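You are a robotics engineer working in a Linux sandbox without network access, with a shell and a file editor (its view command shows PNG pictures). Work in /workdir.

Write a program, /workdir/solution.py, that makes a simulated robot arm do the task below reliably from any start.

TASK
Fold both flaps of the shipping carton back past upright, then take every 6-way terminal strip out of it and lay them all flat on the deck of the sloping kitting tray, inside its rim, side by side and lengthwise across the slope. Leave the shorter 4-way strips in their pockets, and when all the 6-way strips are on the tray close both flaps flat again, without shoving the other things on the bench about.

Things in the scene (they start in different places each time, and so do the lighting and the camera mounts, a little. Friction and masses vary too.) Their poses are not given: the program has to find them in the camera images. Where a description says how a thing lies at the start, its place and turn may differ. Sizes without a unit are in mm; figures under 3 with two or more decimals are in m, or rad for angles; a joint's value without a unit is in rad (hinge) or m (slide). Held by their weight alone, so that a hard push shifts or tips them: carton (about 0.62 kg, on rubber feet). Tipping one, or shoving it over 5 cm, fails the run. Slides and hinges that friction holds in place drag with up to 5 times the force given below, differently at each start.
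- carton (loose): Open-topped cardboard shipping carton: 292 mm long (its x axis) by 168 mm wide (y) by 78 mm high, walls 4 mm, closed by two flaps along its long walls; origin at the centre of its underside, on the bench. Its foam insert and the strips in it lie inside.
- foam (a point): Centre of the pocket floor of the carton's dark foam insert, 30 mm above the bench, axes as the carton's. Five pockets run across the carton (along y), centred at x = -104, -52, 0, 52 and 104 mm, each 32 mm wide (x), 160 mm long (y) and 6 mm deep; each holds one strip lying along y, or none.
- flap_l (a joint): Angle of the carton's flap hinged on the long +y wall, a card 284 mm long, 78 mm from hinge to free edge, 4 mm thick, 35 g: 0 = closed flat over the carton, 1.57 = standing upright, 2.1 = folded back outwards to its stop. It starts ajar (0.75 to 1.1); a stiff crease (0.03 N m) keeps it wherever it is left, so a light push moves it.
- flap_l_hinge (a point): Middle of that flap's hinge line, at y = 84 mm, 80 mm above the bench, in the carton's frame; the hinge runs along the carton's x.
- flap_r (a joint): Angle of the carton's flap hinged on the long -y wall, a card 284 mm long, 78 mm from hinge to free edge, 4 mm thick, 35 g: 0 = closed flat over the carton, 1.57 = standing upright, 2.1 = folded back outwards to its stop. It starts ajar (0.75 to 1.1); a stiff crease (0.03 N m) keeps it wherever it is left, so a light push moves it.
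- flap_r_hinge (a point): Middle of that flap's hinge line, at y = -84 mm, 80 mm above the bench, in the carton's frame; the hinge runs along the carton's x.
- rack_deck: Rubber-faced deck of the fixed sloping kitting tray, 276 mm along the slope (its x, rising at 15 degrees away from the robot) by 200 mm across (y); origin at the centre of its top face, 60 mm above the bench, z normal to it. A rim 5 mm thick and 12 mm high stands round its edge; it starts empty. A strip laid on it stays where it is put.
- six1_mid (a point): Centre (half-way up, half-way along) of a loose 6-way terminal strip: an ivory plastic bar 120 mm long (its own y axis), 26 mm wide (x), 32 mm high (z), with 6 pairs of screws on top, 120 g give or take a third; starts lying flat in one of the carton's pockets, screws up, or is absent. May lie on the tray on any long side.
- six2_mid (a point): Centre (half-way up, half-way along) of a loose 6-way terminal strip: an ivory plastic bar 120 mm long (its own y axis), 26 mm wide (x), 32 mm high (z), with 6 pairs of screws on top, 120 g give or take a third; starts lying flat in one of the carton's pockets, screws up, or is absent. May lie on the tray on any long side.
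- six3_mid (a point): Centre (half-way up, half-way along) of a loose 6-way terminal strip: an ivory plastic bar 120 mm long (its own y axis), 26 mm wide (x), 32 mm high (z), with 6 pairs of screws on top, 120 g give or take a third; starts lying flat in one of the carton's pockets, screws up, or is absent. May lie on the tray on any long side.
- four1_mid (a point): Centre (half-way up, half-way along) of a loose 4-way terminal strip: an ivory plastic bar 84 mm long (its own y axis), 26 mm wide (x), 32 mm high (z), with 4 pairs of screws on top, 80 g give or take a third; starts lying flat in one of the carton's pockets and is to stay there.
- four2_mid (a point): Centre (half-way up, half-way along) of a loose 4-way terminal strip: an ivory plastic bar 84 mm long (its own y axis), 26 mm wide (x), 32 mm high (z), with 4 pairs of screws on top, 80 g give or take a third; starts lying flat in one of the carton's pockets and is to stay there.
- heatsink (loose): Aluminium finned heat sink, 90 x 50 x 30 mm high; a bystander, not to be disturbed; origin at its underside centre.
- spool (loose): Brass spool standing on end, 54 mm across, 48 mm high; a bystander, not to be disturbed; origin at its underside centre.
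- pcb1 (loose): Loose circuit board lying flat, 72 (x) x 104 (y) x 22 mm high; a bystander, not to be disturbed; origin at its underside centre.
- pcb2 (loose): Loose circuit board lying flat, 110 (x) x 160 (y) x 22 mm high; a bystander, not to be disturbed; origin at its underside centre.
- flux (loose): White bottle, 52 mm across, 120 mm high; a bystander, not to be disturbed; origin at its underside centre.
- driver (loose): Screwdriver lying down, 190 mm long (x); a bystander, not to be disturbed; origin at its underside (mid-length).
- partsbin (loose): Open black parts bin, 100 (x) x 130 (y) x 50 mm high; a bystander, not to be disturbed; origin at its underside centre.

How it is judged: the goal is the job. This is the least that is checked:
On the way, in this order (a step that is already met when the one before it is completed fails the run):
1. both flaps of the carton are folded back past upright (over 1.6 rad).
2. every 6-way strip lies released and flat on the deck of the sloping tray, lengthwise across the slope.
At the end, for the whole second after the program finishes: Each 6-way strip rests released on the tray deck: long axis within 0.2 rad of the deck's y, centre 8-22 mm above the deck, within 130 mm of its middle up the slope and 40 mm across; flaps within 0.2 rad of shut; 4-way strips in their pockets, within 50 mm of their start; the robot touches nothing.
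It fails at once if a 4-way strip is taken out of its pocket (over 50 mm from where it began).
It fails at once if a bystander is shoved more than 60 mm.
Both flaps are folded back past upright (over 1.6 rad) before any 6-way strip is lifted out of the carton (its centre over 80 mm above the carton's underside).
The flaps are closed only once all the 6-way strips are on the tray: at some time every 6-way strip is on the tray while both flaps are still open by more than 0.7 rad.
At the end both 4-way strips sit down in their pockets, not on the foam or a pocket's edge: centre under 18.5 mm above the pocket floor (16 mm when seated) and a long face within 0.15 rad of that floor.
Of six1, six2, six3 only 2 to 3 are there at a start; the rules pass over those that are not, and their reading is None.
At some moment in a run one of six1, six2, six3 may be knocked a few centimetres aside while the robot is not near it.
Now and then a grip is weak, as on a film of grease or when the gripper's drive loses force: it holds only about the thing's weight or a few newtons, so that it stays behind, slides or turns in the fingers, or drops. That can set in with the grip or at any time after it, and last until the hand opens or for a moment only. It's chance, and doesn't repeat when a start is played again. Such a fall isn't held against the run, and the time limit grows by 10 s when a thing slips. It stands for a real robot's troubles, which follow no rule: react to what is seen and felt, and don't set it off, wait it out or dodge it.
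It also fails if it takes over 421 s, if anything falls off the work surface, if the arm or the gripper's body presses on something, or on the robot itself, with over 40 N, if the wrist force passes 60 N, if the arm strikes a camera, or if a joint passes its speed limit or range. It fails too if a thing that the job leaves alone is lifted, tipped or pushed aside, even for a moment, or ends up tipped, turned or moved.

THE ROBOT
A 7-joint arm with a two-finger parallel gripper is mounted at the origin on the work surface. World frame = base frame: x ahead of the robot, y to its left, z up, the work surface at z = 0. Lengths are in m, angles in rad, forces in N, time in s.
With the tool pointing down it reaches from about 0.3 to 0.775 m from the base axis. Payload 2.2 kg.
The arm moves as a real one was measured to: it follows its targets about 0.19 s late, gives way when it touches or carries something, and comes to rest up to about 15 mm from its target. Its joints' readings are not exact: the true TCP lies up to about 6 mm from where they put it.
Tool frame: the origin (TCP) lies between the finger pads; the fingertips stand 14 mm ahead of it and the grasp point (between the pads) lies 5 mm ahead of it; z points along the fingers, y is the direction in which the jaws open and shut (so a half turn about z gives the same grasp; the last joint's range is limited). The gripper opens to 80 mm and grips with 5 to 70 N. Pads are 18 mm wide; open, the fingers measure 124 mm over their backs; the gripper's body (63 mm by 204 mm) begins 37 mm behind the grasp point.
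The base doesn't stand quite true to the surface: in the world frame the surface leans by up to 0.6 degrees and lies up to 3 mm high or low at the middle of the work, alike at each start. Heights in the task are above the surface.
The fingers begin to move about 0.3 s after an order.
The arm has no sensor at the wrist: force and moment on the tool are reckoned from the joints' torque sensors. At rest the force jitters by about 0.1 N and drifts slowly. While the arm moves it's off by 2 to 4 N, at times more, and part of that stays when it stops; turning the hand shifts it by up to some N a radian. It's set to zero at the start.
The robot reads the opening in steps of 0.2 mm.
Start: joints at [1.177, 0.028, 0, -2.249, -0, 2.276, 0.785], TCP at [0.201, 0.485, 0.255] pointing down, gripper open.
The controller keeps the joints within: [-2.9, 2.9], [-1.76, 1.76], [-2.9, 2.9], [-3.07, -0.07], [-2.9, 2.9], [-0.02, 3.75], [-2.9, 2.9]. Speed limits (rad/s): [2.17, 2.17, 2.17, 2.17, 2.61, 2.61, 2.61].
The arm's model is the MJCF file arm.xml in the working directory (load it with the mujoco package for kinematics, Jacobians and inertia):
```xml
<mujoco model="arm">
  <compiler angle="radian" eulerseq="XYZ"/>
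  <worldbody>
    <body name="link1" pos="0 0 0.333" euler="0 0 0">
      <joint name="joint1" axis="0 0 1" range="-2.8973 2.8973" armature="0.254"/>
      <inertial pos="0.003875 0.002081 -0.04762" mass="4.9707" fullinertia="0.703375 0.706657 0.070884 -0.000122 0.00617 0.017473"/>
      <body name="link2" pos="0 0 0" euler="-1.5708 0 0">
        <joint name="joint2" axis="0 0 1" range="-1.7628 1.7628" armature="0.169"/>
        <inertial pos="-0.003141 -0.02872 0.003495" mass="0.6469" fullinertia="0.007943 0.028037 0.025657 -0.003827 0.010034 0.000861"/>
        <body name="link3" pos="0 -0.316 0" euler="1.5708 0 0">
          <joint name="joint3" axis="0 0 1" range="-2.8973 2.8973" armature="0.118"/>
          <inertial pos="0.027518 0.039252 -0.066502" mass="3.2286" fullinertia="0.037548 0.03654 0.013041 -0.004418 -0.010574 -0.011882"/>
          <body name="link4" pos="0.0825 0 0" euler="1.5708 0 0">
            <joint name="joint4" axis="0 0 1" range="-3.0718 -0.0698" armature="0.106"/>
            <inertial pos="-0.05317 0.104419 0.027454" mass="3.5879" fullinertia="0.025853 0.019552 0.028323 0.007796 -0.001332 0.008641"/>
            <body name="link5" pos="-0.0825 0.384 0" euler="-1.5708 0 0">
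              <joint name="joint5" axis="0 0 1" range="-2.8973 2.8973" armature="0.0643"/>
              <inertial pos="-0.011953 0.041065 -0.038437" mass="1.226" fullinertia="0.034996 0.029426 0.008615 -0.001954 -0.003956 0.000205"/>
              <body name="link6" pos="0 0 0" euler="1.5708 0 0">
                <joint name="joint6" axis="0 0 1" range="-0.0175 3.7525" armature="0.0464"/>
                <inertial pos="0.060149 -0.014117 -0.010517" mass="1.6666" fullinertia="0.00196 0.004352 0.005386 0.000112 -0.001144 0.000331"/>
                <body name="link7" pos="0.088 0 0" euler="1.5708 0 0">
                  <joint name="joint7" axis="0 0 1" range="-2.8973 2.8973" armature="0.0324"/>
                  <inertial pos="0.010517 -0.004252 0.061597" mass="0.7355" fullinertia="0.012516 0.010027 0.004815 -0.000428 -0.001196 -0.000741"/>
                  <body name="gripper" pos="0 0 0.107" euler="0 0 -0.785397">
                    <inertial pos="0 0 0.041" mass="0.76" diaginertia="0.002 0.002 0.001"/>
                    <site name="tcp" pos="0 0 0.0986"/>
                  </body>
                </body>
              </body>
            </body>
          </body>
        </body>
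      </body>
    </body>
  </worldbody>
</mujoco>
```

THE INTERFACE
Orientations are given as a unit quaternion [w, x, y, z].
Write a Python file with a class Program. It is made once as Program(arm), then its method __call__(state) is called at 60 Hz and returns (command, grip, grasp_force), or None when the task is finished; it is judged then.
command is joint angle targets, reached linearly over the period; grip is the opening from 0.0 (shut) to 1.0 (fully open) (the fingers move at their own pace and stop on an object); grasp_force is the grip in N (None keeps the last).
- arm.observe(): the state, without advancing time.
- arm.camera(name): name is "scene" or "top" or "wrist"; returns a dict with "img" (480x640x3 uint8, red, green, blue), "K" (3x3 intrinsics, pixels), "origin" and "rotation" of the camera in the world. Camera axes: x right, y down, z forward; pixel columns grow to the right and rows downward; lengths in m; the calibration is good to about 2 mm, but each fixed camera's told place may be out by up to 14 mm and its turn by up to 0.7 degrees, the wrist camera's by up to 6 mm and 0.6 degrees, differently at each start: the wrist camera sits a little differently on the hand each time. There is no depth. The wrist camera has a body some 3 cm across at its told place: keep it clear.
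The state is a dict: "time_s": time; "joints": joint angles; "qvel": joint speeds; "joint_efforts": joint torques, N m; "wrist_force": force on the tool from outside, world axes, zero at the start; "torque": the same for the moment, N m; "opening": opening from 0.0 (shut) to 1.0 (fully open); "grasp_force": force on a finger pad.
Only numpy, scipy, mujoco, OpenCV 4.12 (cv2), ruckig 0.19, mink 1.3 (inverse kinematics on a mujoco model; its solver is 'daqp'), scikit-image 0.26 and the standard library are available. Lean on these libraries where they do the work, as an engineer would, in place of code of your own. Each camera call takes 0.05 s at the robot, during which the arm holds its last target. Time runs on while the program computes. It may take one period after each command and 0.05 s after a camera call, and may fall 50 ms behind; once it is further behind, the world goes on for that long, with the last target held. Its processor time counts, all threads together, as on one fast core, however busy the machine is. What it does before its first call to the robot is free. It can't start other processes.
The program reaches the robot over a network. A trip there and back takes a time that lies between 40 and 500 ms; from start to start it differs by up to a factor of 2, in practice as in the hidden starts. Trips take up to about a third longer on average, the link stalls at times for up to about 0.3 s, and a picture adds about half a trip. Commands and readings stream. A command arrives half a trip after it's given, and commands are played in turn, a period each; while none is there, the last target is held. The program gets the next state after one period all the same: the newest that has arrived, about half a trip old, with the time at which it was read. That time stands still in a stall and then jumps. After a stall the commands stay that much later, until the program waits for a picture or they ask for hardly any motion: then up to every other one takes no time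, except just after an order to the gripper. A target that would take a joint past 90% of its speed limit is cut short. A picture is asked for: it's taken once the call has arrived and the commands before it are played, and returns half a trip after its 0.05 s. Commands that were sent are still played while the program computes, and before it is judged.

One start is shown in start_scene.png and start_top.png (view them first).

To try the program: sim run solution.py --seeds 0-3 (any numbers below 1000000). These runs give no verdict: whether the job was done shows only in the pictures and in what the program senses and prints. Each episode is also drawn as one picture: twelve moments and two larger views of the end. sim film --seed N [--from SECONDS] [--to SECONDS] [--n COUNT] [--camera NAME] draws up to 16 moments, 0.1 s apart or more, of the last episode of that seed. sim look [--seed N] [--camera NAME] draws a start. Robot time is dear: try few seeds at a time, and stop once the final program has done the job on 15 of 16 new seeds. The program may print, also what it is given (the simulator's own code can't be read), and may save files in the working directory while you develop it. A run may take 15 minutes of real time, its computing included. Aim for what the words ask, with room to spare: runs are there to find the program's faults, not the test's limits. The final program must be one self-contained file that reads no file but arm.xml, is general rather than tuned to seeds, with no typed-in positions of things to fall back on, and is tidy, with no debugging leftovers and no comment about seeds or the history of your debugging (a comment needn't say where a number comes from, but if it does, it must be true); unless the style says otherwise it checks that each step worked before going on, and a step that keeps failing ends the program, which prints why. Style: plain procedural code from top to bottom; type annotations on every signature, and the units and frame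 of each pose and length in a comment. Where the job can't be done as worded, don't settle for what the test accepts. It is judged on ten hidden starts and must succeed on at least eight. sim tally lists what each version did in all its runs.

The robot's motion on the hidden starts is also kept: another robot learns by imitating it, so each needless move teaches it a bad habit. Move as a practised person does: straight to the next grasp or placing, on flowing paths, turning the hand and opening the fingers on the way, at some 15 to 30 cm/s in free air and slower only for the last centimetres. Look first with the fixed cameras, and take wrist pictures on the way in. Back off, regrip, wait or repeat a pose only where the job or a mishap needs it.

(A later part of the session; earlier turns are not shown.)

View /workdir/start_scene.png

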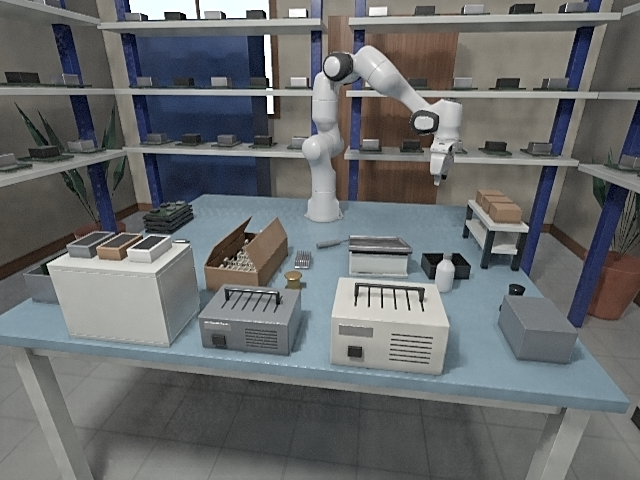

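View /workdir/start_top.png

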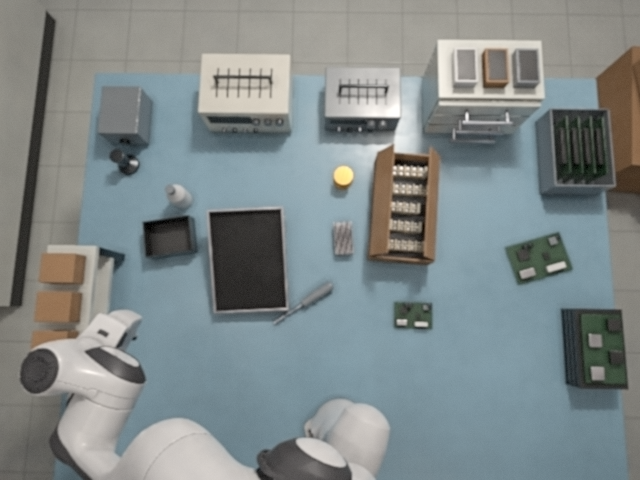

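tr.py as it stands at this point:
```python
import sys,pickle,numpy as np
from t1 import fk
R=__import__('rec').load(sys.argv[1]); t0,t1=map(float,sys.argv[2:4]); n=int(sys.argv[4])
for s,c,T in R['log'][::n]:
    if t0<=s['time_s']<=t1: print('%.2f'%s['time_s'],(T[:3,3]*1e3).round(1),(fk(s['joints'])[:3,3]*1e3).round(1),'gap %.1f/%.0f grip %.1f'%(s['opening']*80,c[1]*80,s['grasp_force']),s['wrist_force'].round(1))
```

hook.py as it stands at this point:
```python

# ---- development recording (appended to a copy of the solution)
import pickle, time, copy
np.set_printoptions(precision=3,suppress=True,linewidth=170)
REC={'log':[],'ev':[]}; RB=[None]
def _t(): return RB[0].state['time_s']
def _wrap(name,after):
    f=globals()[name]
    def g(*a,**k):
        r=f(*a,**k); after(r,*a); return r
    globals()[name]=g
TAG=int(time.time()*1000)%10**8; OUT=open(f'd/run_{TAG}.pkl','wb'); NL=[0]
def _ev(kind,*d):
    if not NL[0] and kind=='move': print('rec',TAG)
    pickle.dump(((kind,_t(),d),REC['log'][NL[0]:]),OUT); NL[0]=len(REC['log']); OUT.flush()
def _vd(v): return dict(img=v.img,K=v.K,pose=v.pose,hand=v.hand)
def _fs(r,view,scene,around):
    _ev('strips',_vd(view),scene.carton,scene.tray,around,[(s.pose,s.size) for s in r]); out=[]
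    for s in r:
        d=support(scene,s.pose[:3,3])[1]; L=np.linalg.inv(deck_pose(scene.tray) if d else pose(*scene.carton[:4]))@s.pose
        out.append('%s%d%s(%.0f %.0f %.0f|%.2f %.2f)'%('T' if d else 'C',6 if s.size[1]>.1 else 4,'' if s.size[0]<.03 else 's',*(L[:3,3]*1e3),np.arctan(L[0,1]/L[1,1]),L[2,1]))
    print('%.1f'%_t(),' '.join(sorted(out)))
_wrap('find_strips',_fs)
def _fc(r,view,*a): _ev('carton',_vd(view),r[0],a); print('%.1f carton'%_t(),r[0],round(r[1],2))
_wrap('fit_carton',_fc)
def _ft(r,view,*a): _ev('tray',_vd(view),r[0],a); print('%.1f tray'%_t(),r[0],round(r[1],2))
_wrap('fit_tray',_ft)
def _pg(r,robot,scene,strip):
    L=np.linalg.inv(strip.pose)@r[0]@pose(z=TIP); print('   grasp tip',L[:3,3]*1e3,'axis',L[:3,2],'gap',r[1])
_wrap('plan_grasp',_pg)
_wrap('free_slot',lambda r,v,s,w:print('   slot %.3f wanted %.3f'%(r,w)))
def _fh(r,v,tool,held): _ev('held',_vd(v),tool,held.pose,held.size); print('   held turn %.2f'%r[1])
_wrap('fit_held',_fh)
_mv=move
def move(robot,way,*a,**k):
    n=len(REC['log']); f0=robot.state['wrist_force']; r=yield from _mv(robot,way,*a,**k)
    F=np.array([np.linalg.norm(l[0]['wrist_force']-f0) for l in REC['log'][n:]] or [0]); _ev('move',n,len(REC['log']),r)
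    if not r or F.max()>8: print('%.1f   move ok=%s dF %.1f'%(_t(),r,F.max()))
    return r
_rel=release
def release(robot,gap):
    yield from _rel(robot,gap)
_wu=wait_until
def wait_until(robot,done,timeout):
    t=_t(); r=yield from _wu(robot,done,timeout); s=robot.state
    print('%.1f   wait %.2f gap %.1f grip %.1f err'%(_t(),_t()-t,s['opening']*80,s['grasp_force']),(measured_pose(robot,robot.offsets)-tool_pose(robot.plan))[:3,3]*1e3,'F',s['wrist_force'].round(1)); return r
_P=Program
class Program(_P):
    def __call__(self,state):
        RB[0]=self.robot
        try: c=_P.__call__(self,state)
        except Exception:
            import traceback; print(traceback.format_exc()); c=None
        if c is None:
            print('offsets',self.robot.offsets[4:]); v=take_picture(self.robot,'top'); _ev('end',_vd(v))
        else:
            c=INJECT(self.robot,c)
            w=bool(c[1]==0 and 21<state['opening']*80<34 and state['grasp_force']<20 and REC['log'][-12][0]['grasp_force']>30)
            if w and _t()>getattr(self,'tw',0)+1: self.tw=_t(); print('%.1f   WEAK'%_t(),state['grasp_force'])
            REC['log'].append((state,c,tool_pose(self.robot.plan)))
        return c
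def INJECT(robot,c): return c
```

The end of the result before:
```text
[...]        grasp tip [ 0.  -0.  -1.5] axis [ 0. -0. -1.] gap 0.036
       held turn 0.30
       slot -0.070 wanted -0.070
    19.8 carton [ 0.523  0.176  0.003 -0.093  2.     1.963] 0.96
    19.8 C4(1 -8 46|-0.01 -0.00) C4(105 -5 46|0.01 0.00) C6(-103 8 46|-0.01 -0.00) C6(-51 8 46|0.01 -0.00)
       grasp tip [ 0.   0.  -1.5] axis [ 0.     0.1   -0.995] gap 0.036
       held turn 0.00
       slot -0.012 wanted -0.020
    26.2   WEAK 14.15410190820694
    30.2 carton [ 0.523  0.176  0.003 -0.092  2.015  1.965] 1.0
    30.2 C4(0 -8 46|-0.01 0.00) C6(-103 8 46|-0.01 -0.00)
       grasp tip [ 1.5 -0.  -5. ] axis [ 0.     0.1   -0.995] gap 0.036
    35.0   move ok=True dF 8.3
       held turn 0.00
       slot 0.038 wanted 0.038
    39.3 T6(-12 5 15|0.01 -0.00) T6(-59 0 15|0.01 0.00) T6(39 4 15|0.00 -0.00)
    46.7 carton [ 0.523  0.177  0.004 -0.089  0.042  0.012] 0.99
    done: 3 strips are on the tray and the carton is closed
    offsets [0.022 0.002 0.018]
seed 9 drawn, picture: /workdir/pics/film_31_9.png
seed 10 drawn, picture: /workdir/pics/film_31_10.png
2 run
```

```bash
cd /workdir; rm d/run_24071778.pkl; sed -i "s/TAG=int(time.time()\*1000)%10\*\*8/import os; TAG=os.urandom(3).hex()/" hook.py; cat solution.py hook.py > dev.py; sim run dev.py --seeds 9,11,12,19 > o.txt; grep -vE "wait| tray \[| carton \[" o.txt
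```

```text
seed 9: ran (14.24 s, 0.45 s of it while the program computed)
  peaks (forces smoothed over 0.04 s; joint_speed as a share of its limit): {'wrist_N': 3.54, 'joint_speed': 0.3}
  printed:
    rec b366a2
    9.8 C4(-52 -6 46|0.03 -0.00) C4(0 -11 46|-0.02 0.00) C4(105 5 46|-0.04 -0.00) C6(-104 -3 46|0.02 -0.00) C6(53 9 46|-0.01 0.00)
    11.0 C4(-52 -6 46|0.03 -0.00) C4(0 -11 46|-0.02 0.00) C4(105 4 46|-0.04 -0.00) C6(-104 -4 46|0.02 -0.00) C6(53 10 46|-0.01 -0.00)
    12.2 C4(0 -10 46|-0.02 0.00) C4(105 5 46|-0.04 -0.00) C4(53 -6 46|-0.00 -0.00) C6(-105 -2 46|0.03 -0.00) C6(-52 9 46|0.05 0.00)
    stopped: 5 strips show in the carton, 2 of them 6-way
    offsets [ 0.027 -0.005  0.03 ]
seed 11: ran (42.53 s, 0.58 s of it while the program computed)
  peaks (forces smoothed over 0.04 s; joint_speed as a share of its limit): {'wrist_N': 16.79, 'joint_speed': 0.38}
  printed:
    rec 6b85ad
    7.9 C4(-53 -9 46|0.01 -0.00) C4(104 -7 46|-0.02 0.00) C6(-0 4 46|-0.01 -0.00) C6(-104 -4 46|-0.02 0.00)
       grasp tip [ 1.5 -0.  -5. ] axis [ 0.     0.1   -0.995] gap 0.036
       held turn 0.15
       slot 0.040 wanted 0.040
    19.4 C4(-52 -9 46|0.00 -0.00) C6(-104 -6 46|-0.02 0.00)
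       grasp tip [ 1.5 -0.  -5. ] axis [ 0. -0. -1.] gap 0.036
    21.7   WEAK 12.650835067033768
    22.4   move ok=False dF 8.6
    the strip slipped out of the fingers; going back for it
    23.4 C4(-52 -9 46|0.00 -0.00) C6(-102 -4 46|-0.02 0.00)
       grasp tip [ 1.5  0.  -5. ] axis [ 0.  0. -1.] gap 0.036
    28.9   move ok=True dF 8.2
       held turn 0.30
       slot 0.090 wanted 0.090
    32.9 T6(41 8 15|0.00 0.00) T6(91 3 15|0.00 0.00)
    39.3   move ok=True dF 9.2
    40.4   move ok=True dF 8.5
    done: 2 strips are on the tray and the carton is closed
    offsets [ 0.025 -0.005  0.018]
seed 12: ran (52.42 s, 0.74 s of it while the program computed)
  peaks (forces smoothed over 0.04 s; joint_speed as a share of its limit): {'wrist_N': 20.25, 'joint_speed': 0.36}
  printed:
    rec 8f98ec
    10.1 C4(-52 -5 46|0.01 0.00) C4(105 1 46|0.00 0.00) C6(-104 -13 46|0.00 0.00) C6(1 -10 46|0.00 0.00) C6(53 8 46|0.02 0.00)
       grasp tip [ 0.   0.  -1.5] axis [ 0. -0. -1.] gap 0.036
    14.2   WEAK 14.928347021341324
       held turn 0.15
       slot -0.022 wanted -0.022
    17.7   move ok=False dF 36.4
    21.7 C4(-53 -3 46|0.01 -0.00) C4(105 1 46|0.01 -0.00) C6(-106 -14 46|0.00 -0.00) C6(52 10 46|-0.00 -0.00)
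       grasp tip [-1.5  0.  -5. ] axis [ 0.     0.1   -0.995] gap 0.036
       held turn 0.00
       slot 0.028 wanted 0.028
    33.1 C4(-52 -4 46|-0.00 0.00) C6(-103 -13 46|-0.01 0.00)
       grasp tip [ 1.5  0.  -5. ] axis [ 0.  0. -1.] gap 0.036
    38.6   move ok=True dF 9.7
       held turn 0.15
       slot 0.078 wanted 0.078
    42.5 T6(-21 -1 15|-0.00 -0.00) T6(28 -5 15|0.00 0.00) T6(78 -5 15|0.01 0.00)
    done: 3 strips are on the tray and the carton is closed
    offsets [ 0.028 -0.002  0.018]
seed 19: ran (40.23 s, 0.93 s of it while the program computed)
  peaks (forces smoothed over 0.04 s; joint_speed as a share of its limit): {'wrist_N': 17.33, 'joint_speed': 0.36}
  printed:
    rec c3553d
    9.7 C4(51 5 46|-0.02 -0.00) C6(-0 2 46|0.00 -0.00) C6(-101 -8 46|-0.08 -0.00) C6(-51 4 46|-0.01 -0.00)
    10.9 C4(51 5 46|-0.01 -0.00) C6(-103 -8 46|-0.00 0.00) C6(-52 4 46|0.01 -0.00) C6s(-1 -1 43|0.03 -0.00)
    12.1 C4(-103 9 46|0.01 -0.00) C4(51 6 46|-0.01 0.00) C6(-52 4 46|0.01 -0.00) C6s(-1 -1 43|0.03 -0.00)
       grasp tip [-0. -0. -8.] axis [-0.    -0.1   -0.995] gap 0.042
    14.2   move ok=True dF 15.5
       held turn 0.00
       slot -0.020 wanted -0.020
    22.6 C4(49 6 46|-0.04 0.00) C6(-104 -9 46|0.00 -0.00) C6(-55 5 46|0.02 0.00)
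       grasp tip [ 0.  -0.  -1.5] axis [ 0.     0.1   -0.995] gap 0.036
       held turn 0.00
       slot 0.030 wanted 0.030
    31.1 T6(-20 2 16|-0.02 -0.00) T6(31 -1 15|-0.00 -0.00)
    done: 2 strips are on the tray and the carton is closed
    offsets [ 0.002 -0.     0.025]
seed 9 drawn, picture: /workdir/pics/film_35_9.png
seed 11 drawn, picture: /workdir/pics/film_35_11.png
seed 12 drawn, picture: /workdir/pics/film_35_12.png
seed 19 drawn, picture: /workdir/pics/film_35_19.png
4 run
```

```bash
cd /workdir; cat > two.py <<'E'
import sys,subprocess,cv2,numpy as np
out=[]
for a in sys.argv[1:]:
    for m in ([],['m']):
        subprocess.run(['python','show.py']+a.split(',')+m); out.append(cv2.imread('m.png'))
cv2.imwrite('m.png',np.vstack(out))
E
python two.py b366a2,9,13 c3553d,9,13; python tr.py 8f98ec 13.6 18.5 5
```

View /workdir/m.png

```text
13.64 [ 482.4 -190.   206.2] [ 480.9 -305.6  200.1] gap 25.5/0 grip 40.0 [-2.3 -1.7 -0. ]
13.72 [ 482.8 -167.5  207.2] [ 481.8 -286.3  202.9] gap 25.5/0 grip 40.0 [-3.  -2.1 -0.8]
13.81 [ 483.2 -145.1  208.2] [ 483.  -259.7  203.6] gap 25.5/0 grip 40.0 [-1.3 -0.   0.5]
13.88 [ 483.7 -122.6  209.1] [ 483.8 -237.7  203.6] gap 25.5/0 grip 40.0 [-1.3 -1.1  0.2]
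13.97 [ 484.1 -100.1  210.1] [ 484.3 -211.7  203.8] gap 25.5/0 grip 40.0 [-1.1 -0.9 -1.4]
14.05 [484.5 -77.6 211.1] [ 484.5 -191.2  204.4] gap 25.5/0 grip 40.0 [-2.1 -0.  -1.2]
14.14 [484.9 -55.2 212.1] [ 484.7 -166.7  205.5] gap 25.5/0 grip 40.0 [-2.9 -0.  -0.6]
14.21 [485.3 -32.7 213. ] [ 484.9 -148.8  206.5] gap 25.5/0 grip 40.0 [-1.  -0.9 -2. ]
14.30 [485.8 -10.2 214. ] [ 485.2 -124.   207.9] gap 25.7/0 grip 10.4 [-1.8  0.6 -0.6]
14.39 [486.2  12.2 215. ] [485.6 -98.9 209.3] gap 25.5/0 grip 40.0 [-1.1 -1.3 -0.3]
14.47 [486.6  34.7 216. ] [485.8 -78.2 210.2] gap 25.5/0 grip 40.0 [-2.  -0.5 -0.5]
14.56 [487.   57.2 217. ] [486.1 -53.1 211.4] gap 25.5/0 grip 40.0 [-0.9 -0.1 -3. ]
14.62 [487.4  79.7 217.9] [486.3 -37.3 212.1] gap 25.5/0 grip 40.0 [-1.5 -0.7 -0.6]
14.72 [487.8 102.1 218.9] [486.6 -10.4 213.3] gap 25.5/0 grip 40.0 [-1.8 -1.   0. ]
14.81 [488.3 124.6 219.9] [486.9  14.2 214.4] gap 25.5/0 grip 40.0 [-2.2 -2.3 -0.3]
14.88 [488.7 147.1 220.9] [487.   34.3 215.2] gap 25.5/0 grip 40.0 [-1.4 -1.  -1.9]
14.95 [489.1 169.6 221.9] [486.5  52.1 215.9] gap 25.5/0 grip 40.0 [-2.4 -1.8 -1.2]
15.06 [489.5 192.  222.9] [485.9  80.9 217.6] gap 25.5/0 grip 40.0 [-1.8 -1.8 -1.2]
15.13 [489.9 214.5 223.8] [486.2 100.8 218.9] gap 25.5/0 grip 40.0 [-2.   0.3 -3. ]
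15.22 [490.4 236.9 224.8] [486.9 123.  220.1] gap 25.5/0 grip 40.0 [-2.7 -1.5 -0.8]
15.31 [490.8 258.  225.7] [487.8 147.6 221.1] gap 25.5/0 grip 40.0 [-1.  -1.3 -1.5]
15.39 [491.1 274.3 226.4] [488.7 170.1 221.8] gap 25.5/0 grip 40.0 [-1.   0.2 -1.4]
15.47 [491.2 283.6 226.8] [489.1 190.6 222.2] gap 25.5/0 grip 40.0 [-0.6  0.1 -0.9]
15.55 [491.3 286.7 227. ] [489.4 213.4 222.7] gap 25.5/0 grip 40.0 [-2.8 -0.8 -1.1]
15.63 [491.3 287.1 227. ] [489.6 235.9 223.5] gap 25.5/0 grip 40.0 [-2.7  0.1 -2.2]
16.16 [491.3 287.1 227. ] [491.  286.7 225. ] gap 25.5/0 grip 40.0 [-3.8 -0.4 -0.3]
16.25 [491.1 287.  226. ] [491.5 285.8 225. ] gap 25.5/0 grip 40.0 [-2.4 -0.1 -0.1]
16.31 [490.  286.8 221. ] [491.6 285.7 225. ] gap 25.5/0 grip 40.0 [-2.1 -0.2 -0.2]
16.42 [487.6 286.3 209.3] [491.6 285.7 225. ] gap 25.5/0 grip 40.0 [-2.3 -0.1 -0.2]
16.48 [483.8 285.4 191.2] [491.6 285.8 225. ] gap 25.5/0 grip 40.0 [-2.3  0.3 -0.4]
16.56 [479.5 284.5 170.2] [491.4 285.9 224.8] gap 25.5/0 grip 40.0 [-2.  -0.1  0. ]
16.66 [475.8 283.6 150.7] [491. 286. 222.] gap 25.5/0 grip 40.0 [-1.6  0.9  2.4]
16.75 [473.9 283.  135.9] [489.5 286.1 212.7] gap 25.5/0 grip 40.0 [-0.7  1.5  2.2]
16.83 [473.8 282.6 126.1] [486.5 285.6 197.4] gap 25.5/0 grip 40.0 [-1.9  0.1  1.2]
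16.90 [475.  282.3 119.6] [483.  284.9 181.3] gap 25.5/0 grip 40.0 [-0.7  0.7  0.6]
16.98 [476.5 282.1 113.9] [478.4 283.7 159.9] gap 25.5/0 grip 40.0 [-2.8 -0.7 -2.5]
17.07 [478.  281.9 108.2] [474.2 282.5 139.3] gap 25.5/0 grip 40.0 [-3.   0.4 -3. ]
17.16 [479.4 281.7 102.6] [472.5 281.9 126.1] gap 25.5/0 grip 40.0 [-2.7 -1.4 -3. ]
17.23 [480.9 281.6  97. ] [472.  281.3 118.3] gap 25.5/0 grip 40.0 [-3.1  0.8 -2.8]
17.33 [482.4 281.4  91.6] [473.7 281.  112. ] gap 25.5/0 grip 40.0 [-3.8  0.2 -1.8]
17.40 [483.5 281.2  87.2] [475.5 281.1 108.6] gap 25.5/0 grip 40.0 [-2.7  0.7 -0.4]
17.49 [484.3 281.1  84.5] [477.8 281.1 103.8] gap 25.5/0 grip 40.0 [-2.2 -0.3 -0.8]
17.57 [484.5 281.1  83.4] [479.5 281.1  98.7] gap 25.5/36 grip 40.0 [-1.8 -1.1 -0. ]
17.66 [484.6 281.1  83.3] [480.9 280.9  93.4] gap 25.5/36 grip 40.0 [-4.8 -4.2  5.5]
17.73 [484.6 281.1  83.3] [481.3 280.7  92.5] gap 25.5/36 grip 40.0 [-5.9 -2.9  4.6]
17.82 [484.6 281.1  83.3] [481.5 280.7  92.5] gap 25.5/36 grip 40.0 [-7.2 -3.2  6. ]
17.91 [484.6 281.1  83.3] [481.7 280.7  92.5] gap 25.5/36 grip 40.0 [-7.9 -3.3  6.2]
17.99 [484.6 281.1  83.3] [481.8 280.8  92.5] gap 25.5/36 grip 40.0 [-7.6 -3.1  6.2]
18.07 [484.6 281.1  83.3] [481.9 280.8  92.6] gap 25.5/36 grip 40.0 [-7.9 -3.2  6.2]
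18.16 [484.6 281.1  83.3] [482.1 280.9  91.2] gap 30.8/36 grip 0.0 [-2.6 -0.   0.2]
18.25 [484.5 281.1  83.6] [482.  280.4  88.2] gap 35.1/36 grip 0.0 [-3.   0.8  0.3]
18.33 [483.7 281.2  86.5] [481.9 280.   85.9] gap 35.8/36 grip 0.0 [-2.4  1.1  0.9]
18.41 [481.4 281.5  95.2] [481.9 279.8  84.7] gap 36.1/36 grip 0.0 [-1.8 -0.1  1.5]
18.49 [477.3 282.  110.9] [481.9 279.9  84.3] gap 36.1/36 grip 0.0 [-2.4  0.1  1.3]
```

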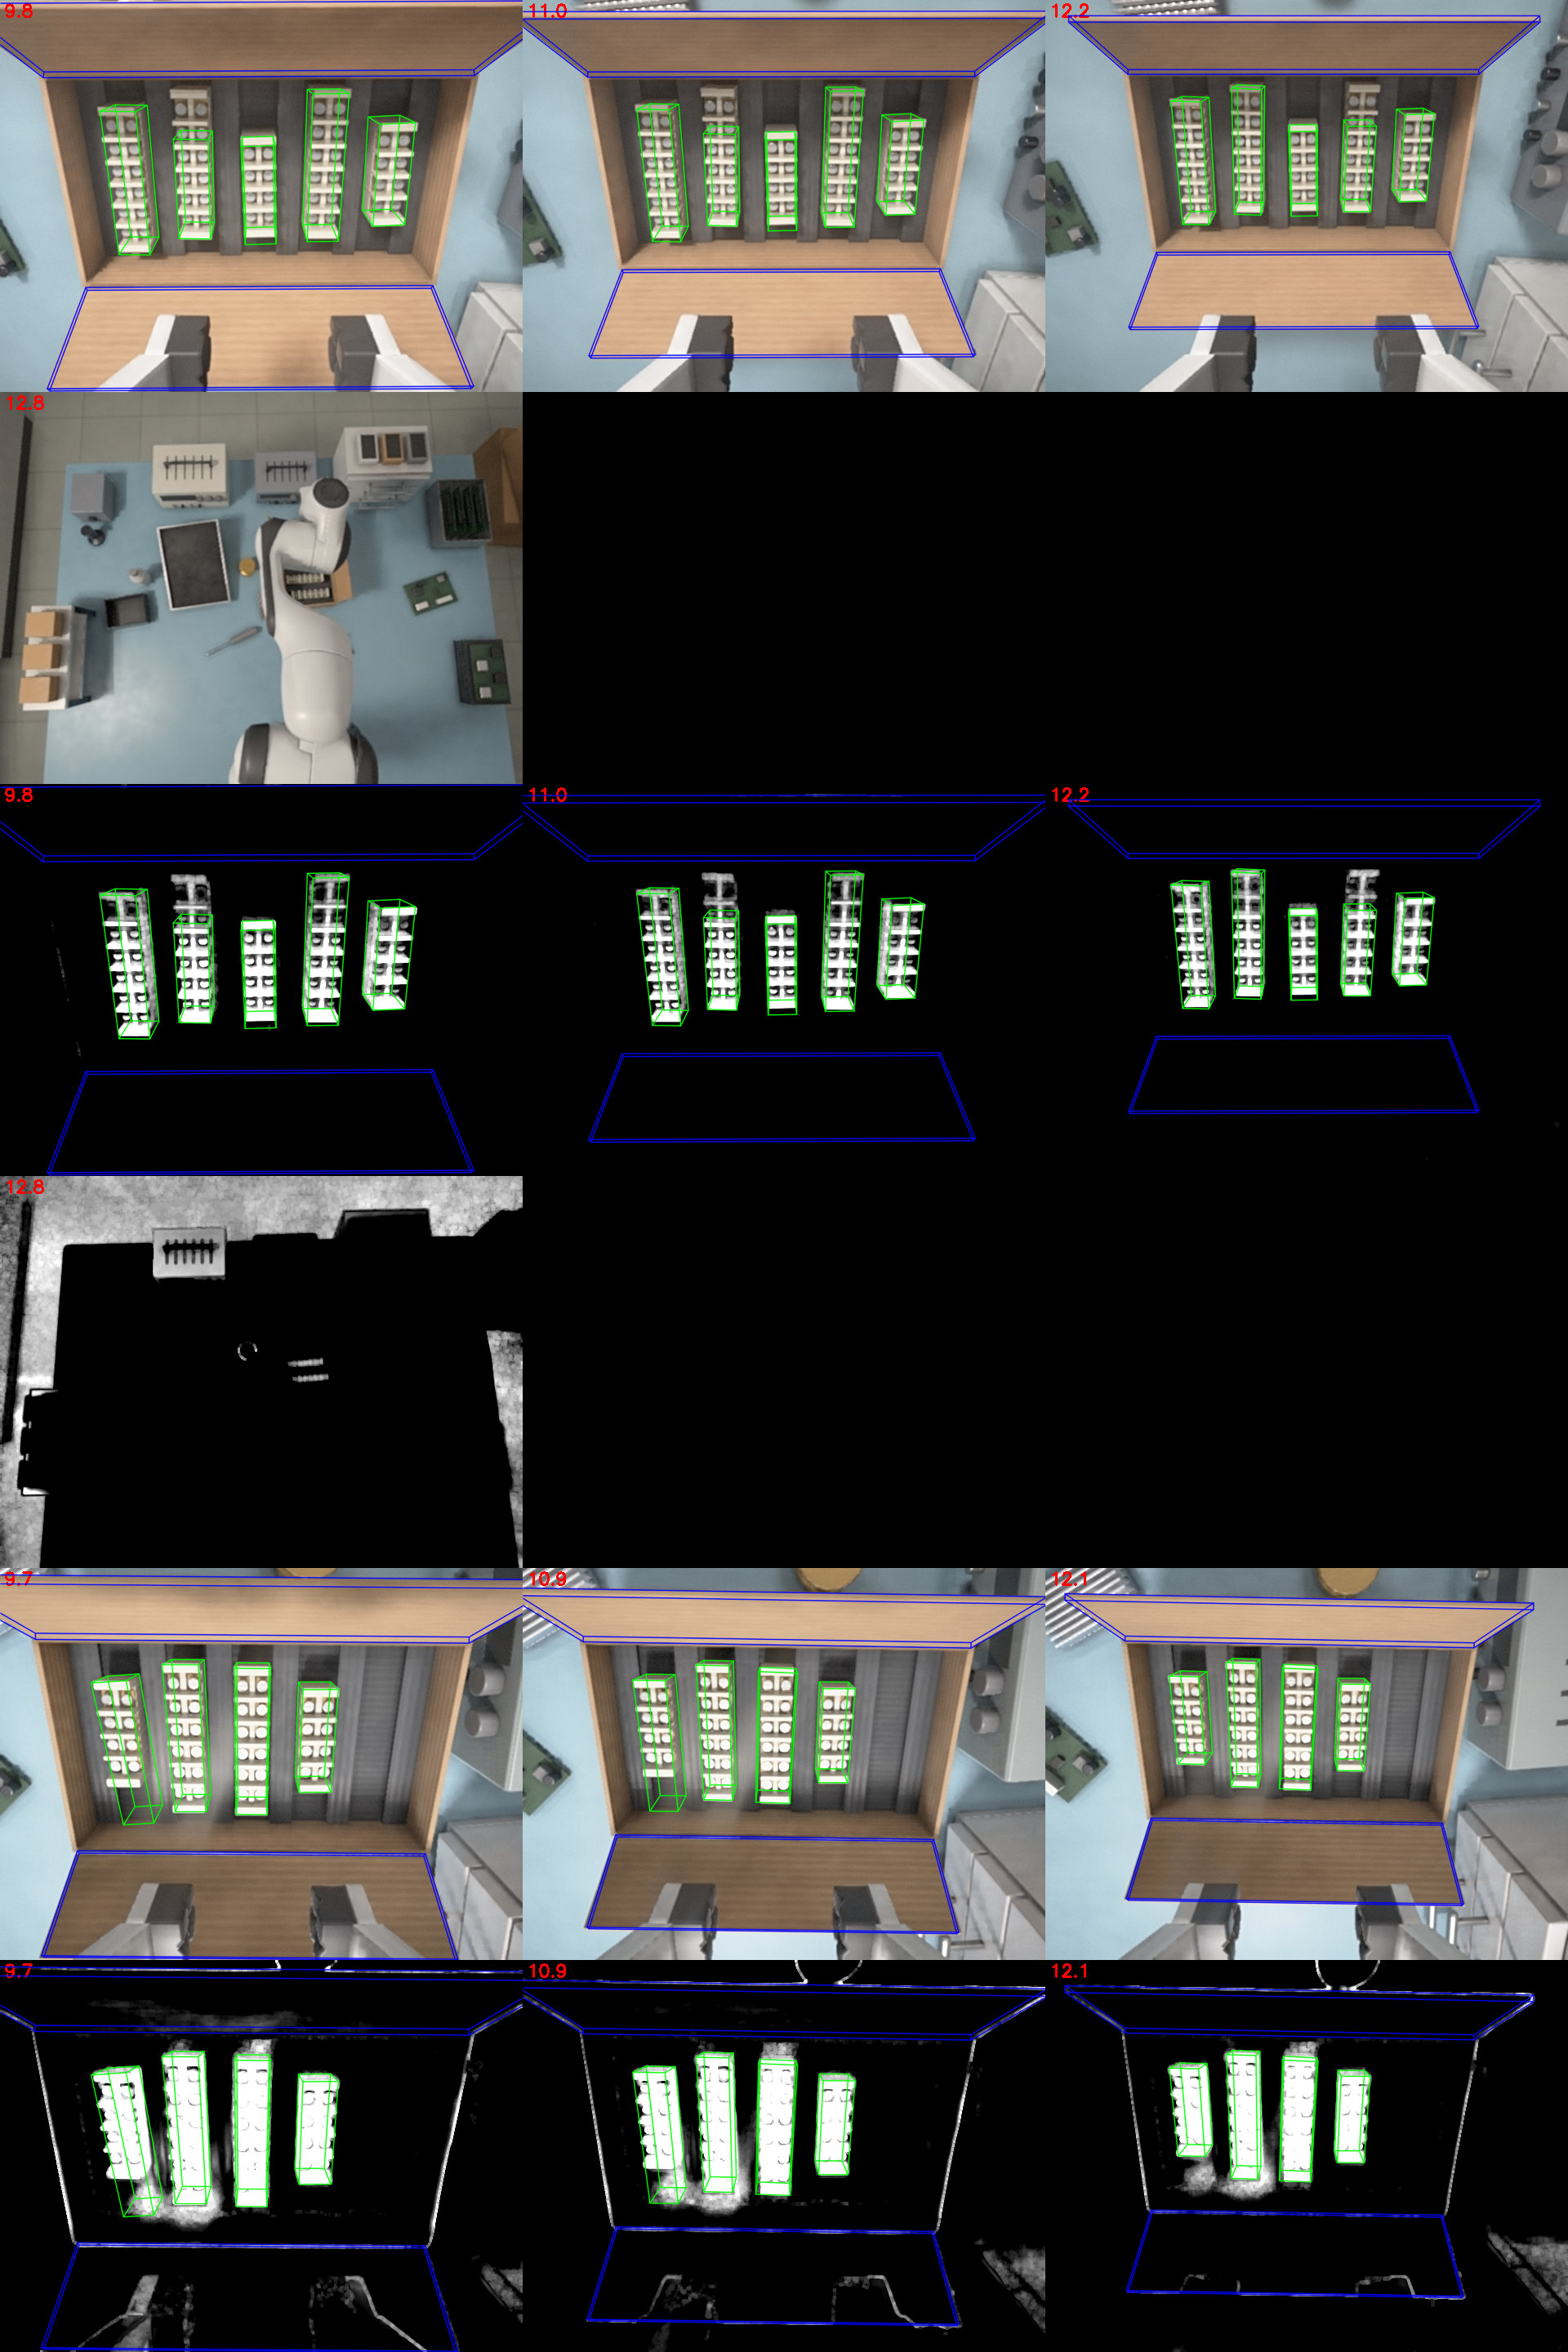

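```bash
cd /workdir; cat > rib.py <<'E'
import numpy as np,cv2,solution as S,rec,glob
P=[]
for f in ('23432492','b366a2','c3553d','6b85ad'):
    ev=[e for e in rec.load(f)['ev'] if e[0]=='strips']
    for k,t,d in (ev[0],ev[-1]):
        v=S.View(**d[0])
        for T,sz in d[4][:2]:
            if T[1,1]<0: T=T@S.pose(yaw=np.pi)
            y,x=np.mgrid[.08:-.08:-.0002,-.02:.02:.0002]; uv=S.project(v,S.apply(T,np.stack([x,y,x*0+.016],-1))).astype(np.float32)
            im=cv2.remap(v.img,uv,None,cv2.INTER_CUBIC)
            for yy in range(-72,73,18): cv2.line(im,(0,400-yy*5),(25,400-yy*5),(255,0,0),1)
            P.append(im)
cv2.imwrite('m.png',np.vstack([np.hstack(P[:8]),np.hstack(P[8:16])])[...,::-1])
for f in ('6b85ad','c3553d','8f98ec'):
    L=rec.load(f)['log']; F=np.array([l[0]['wrist_force'] for l in L]); n=np.linalg.norm(F,axis=1)
    print(f,[(round(L[i][0]['time_s'],1),F[i].round(),L[i][2][2,3].round(3)) for i in range(1,len(L)-1) if n[i]>9 and n[i]>=n[max(i-20,0):i+20].max()])
E
python rib.py
```

View /workdir/m.png

```text
6b85ad [(15.5, array([-9.,  5.,  9.]), np.float64(0.096)), (21.4, array([-6.,  1.,  9.]), np.float64(0.057)), (31.0, array([-16.,  11.,  27.]), np.float64(0.109)), (36.6, array([-2., -3., 10.]), np.float64(0.101)), (36.6, array([-2., -3., 10.]), np.float64(0.103))]
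c3553d [(6.1, array([-1.,  9.,  2.]), np.float64(0.155)), (14.0, array([-2.,  1., 14.]), np.float64(0.056)), (14.0, array([-2.,  1., 14.]), np.float64(0.056)), (19.5, array([-21.,  -3.,  29.]), np.float64(0.077)), (29.2, array([-22.,  -9.,  27.]), np.float64(0.097))]
8f98ec [(17.7, array([-22., -11.,  29.]), np.float64(0.083)), (29.2, array([-26.,  -6.,  31.]), np.float64(0.093)), (40.6, array([-31.,  -5.,  39.]), np.float64(0.107))]
```

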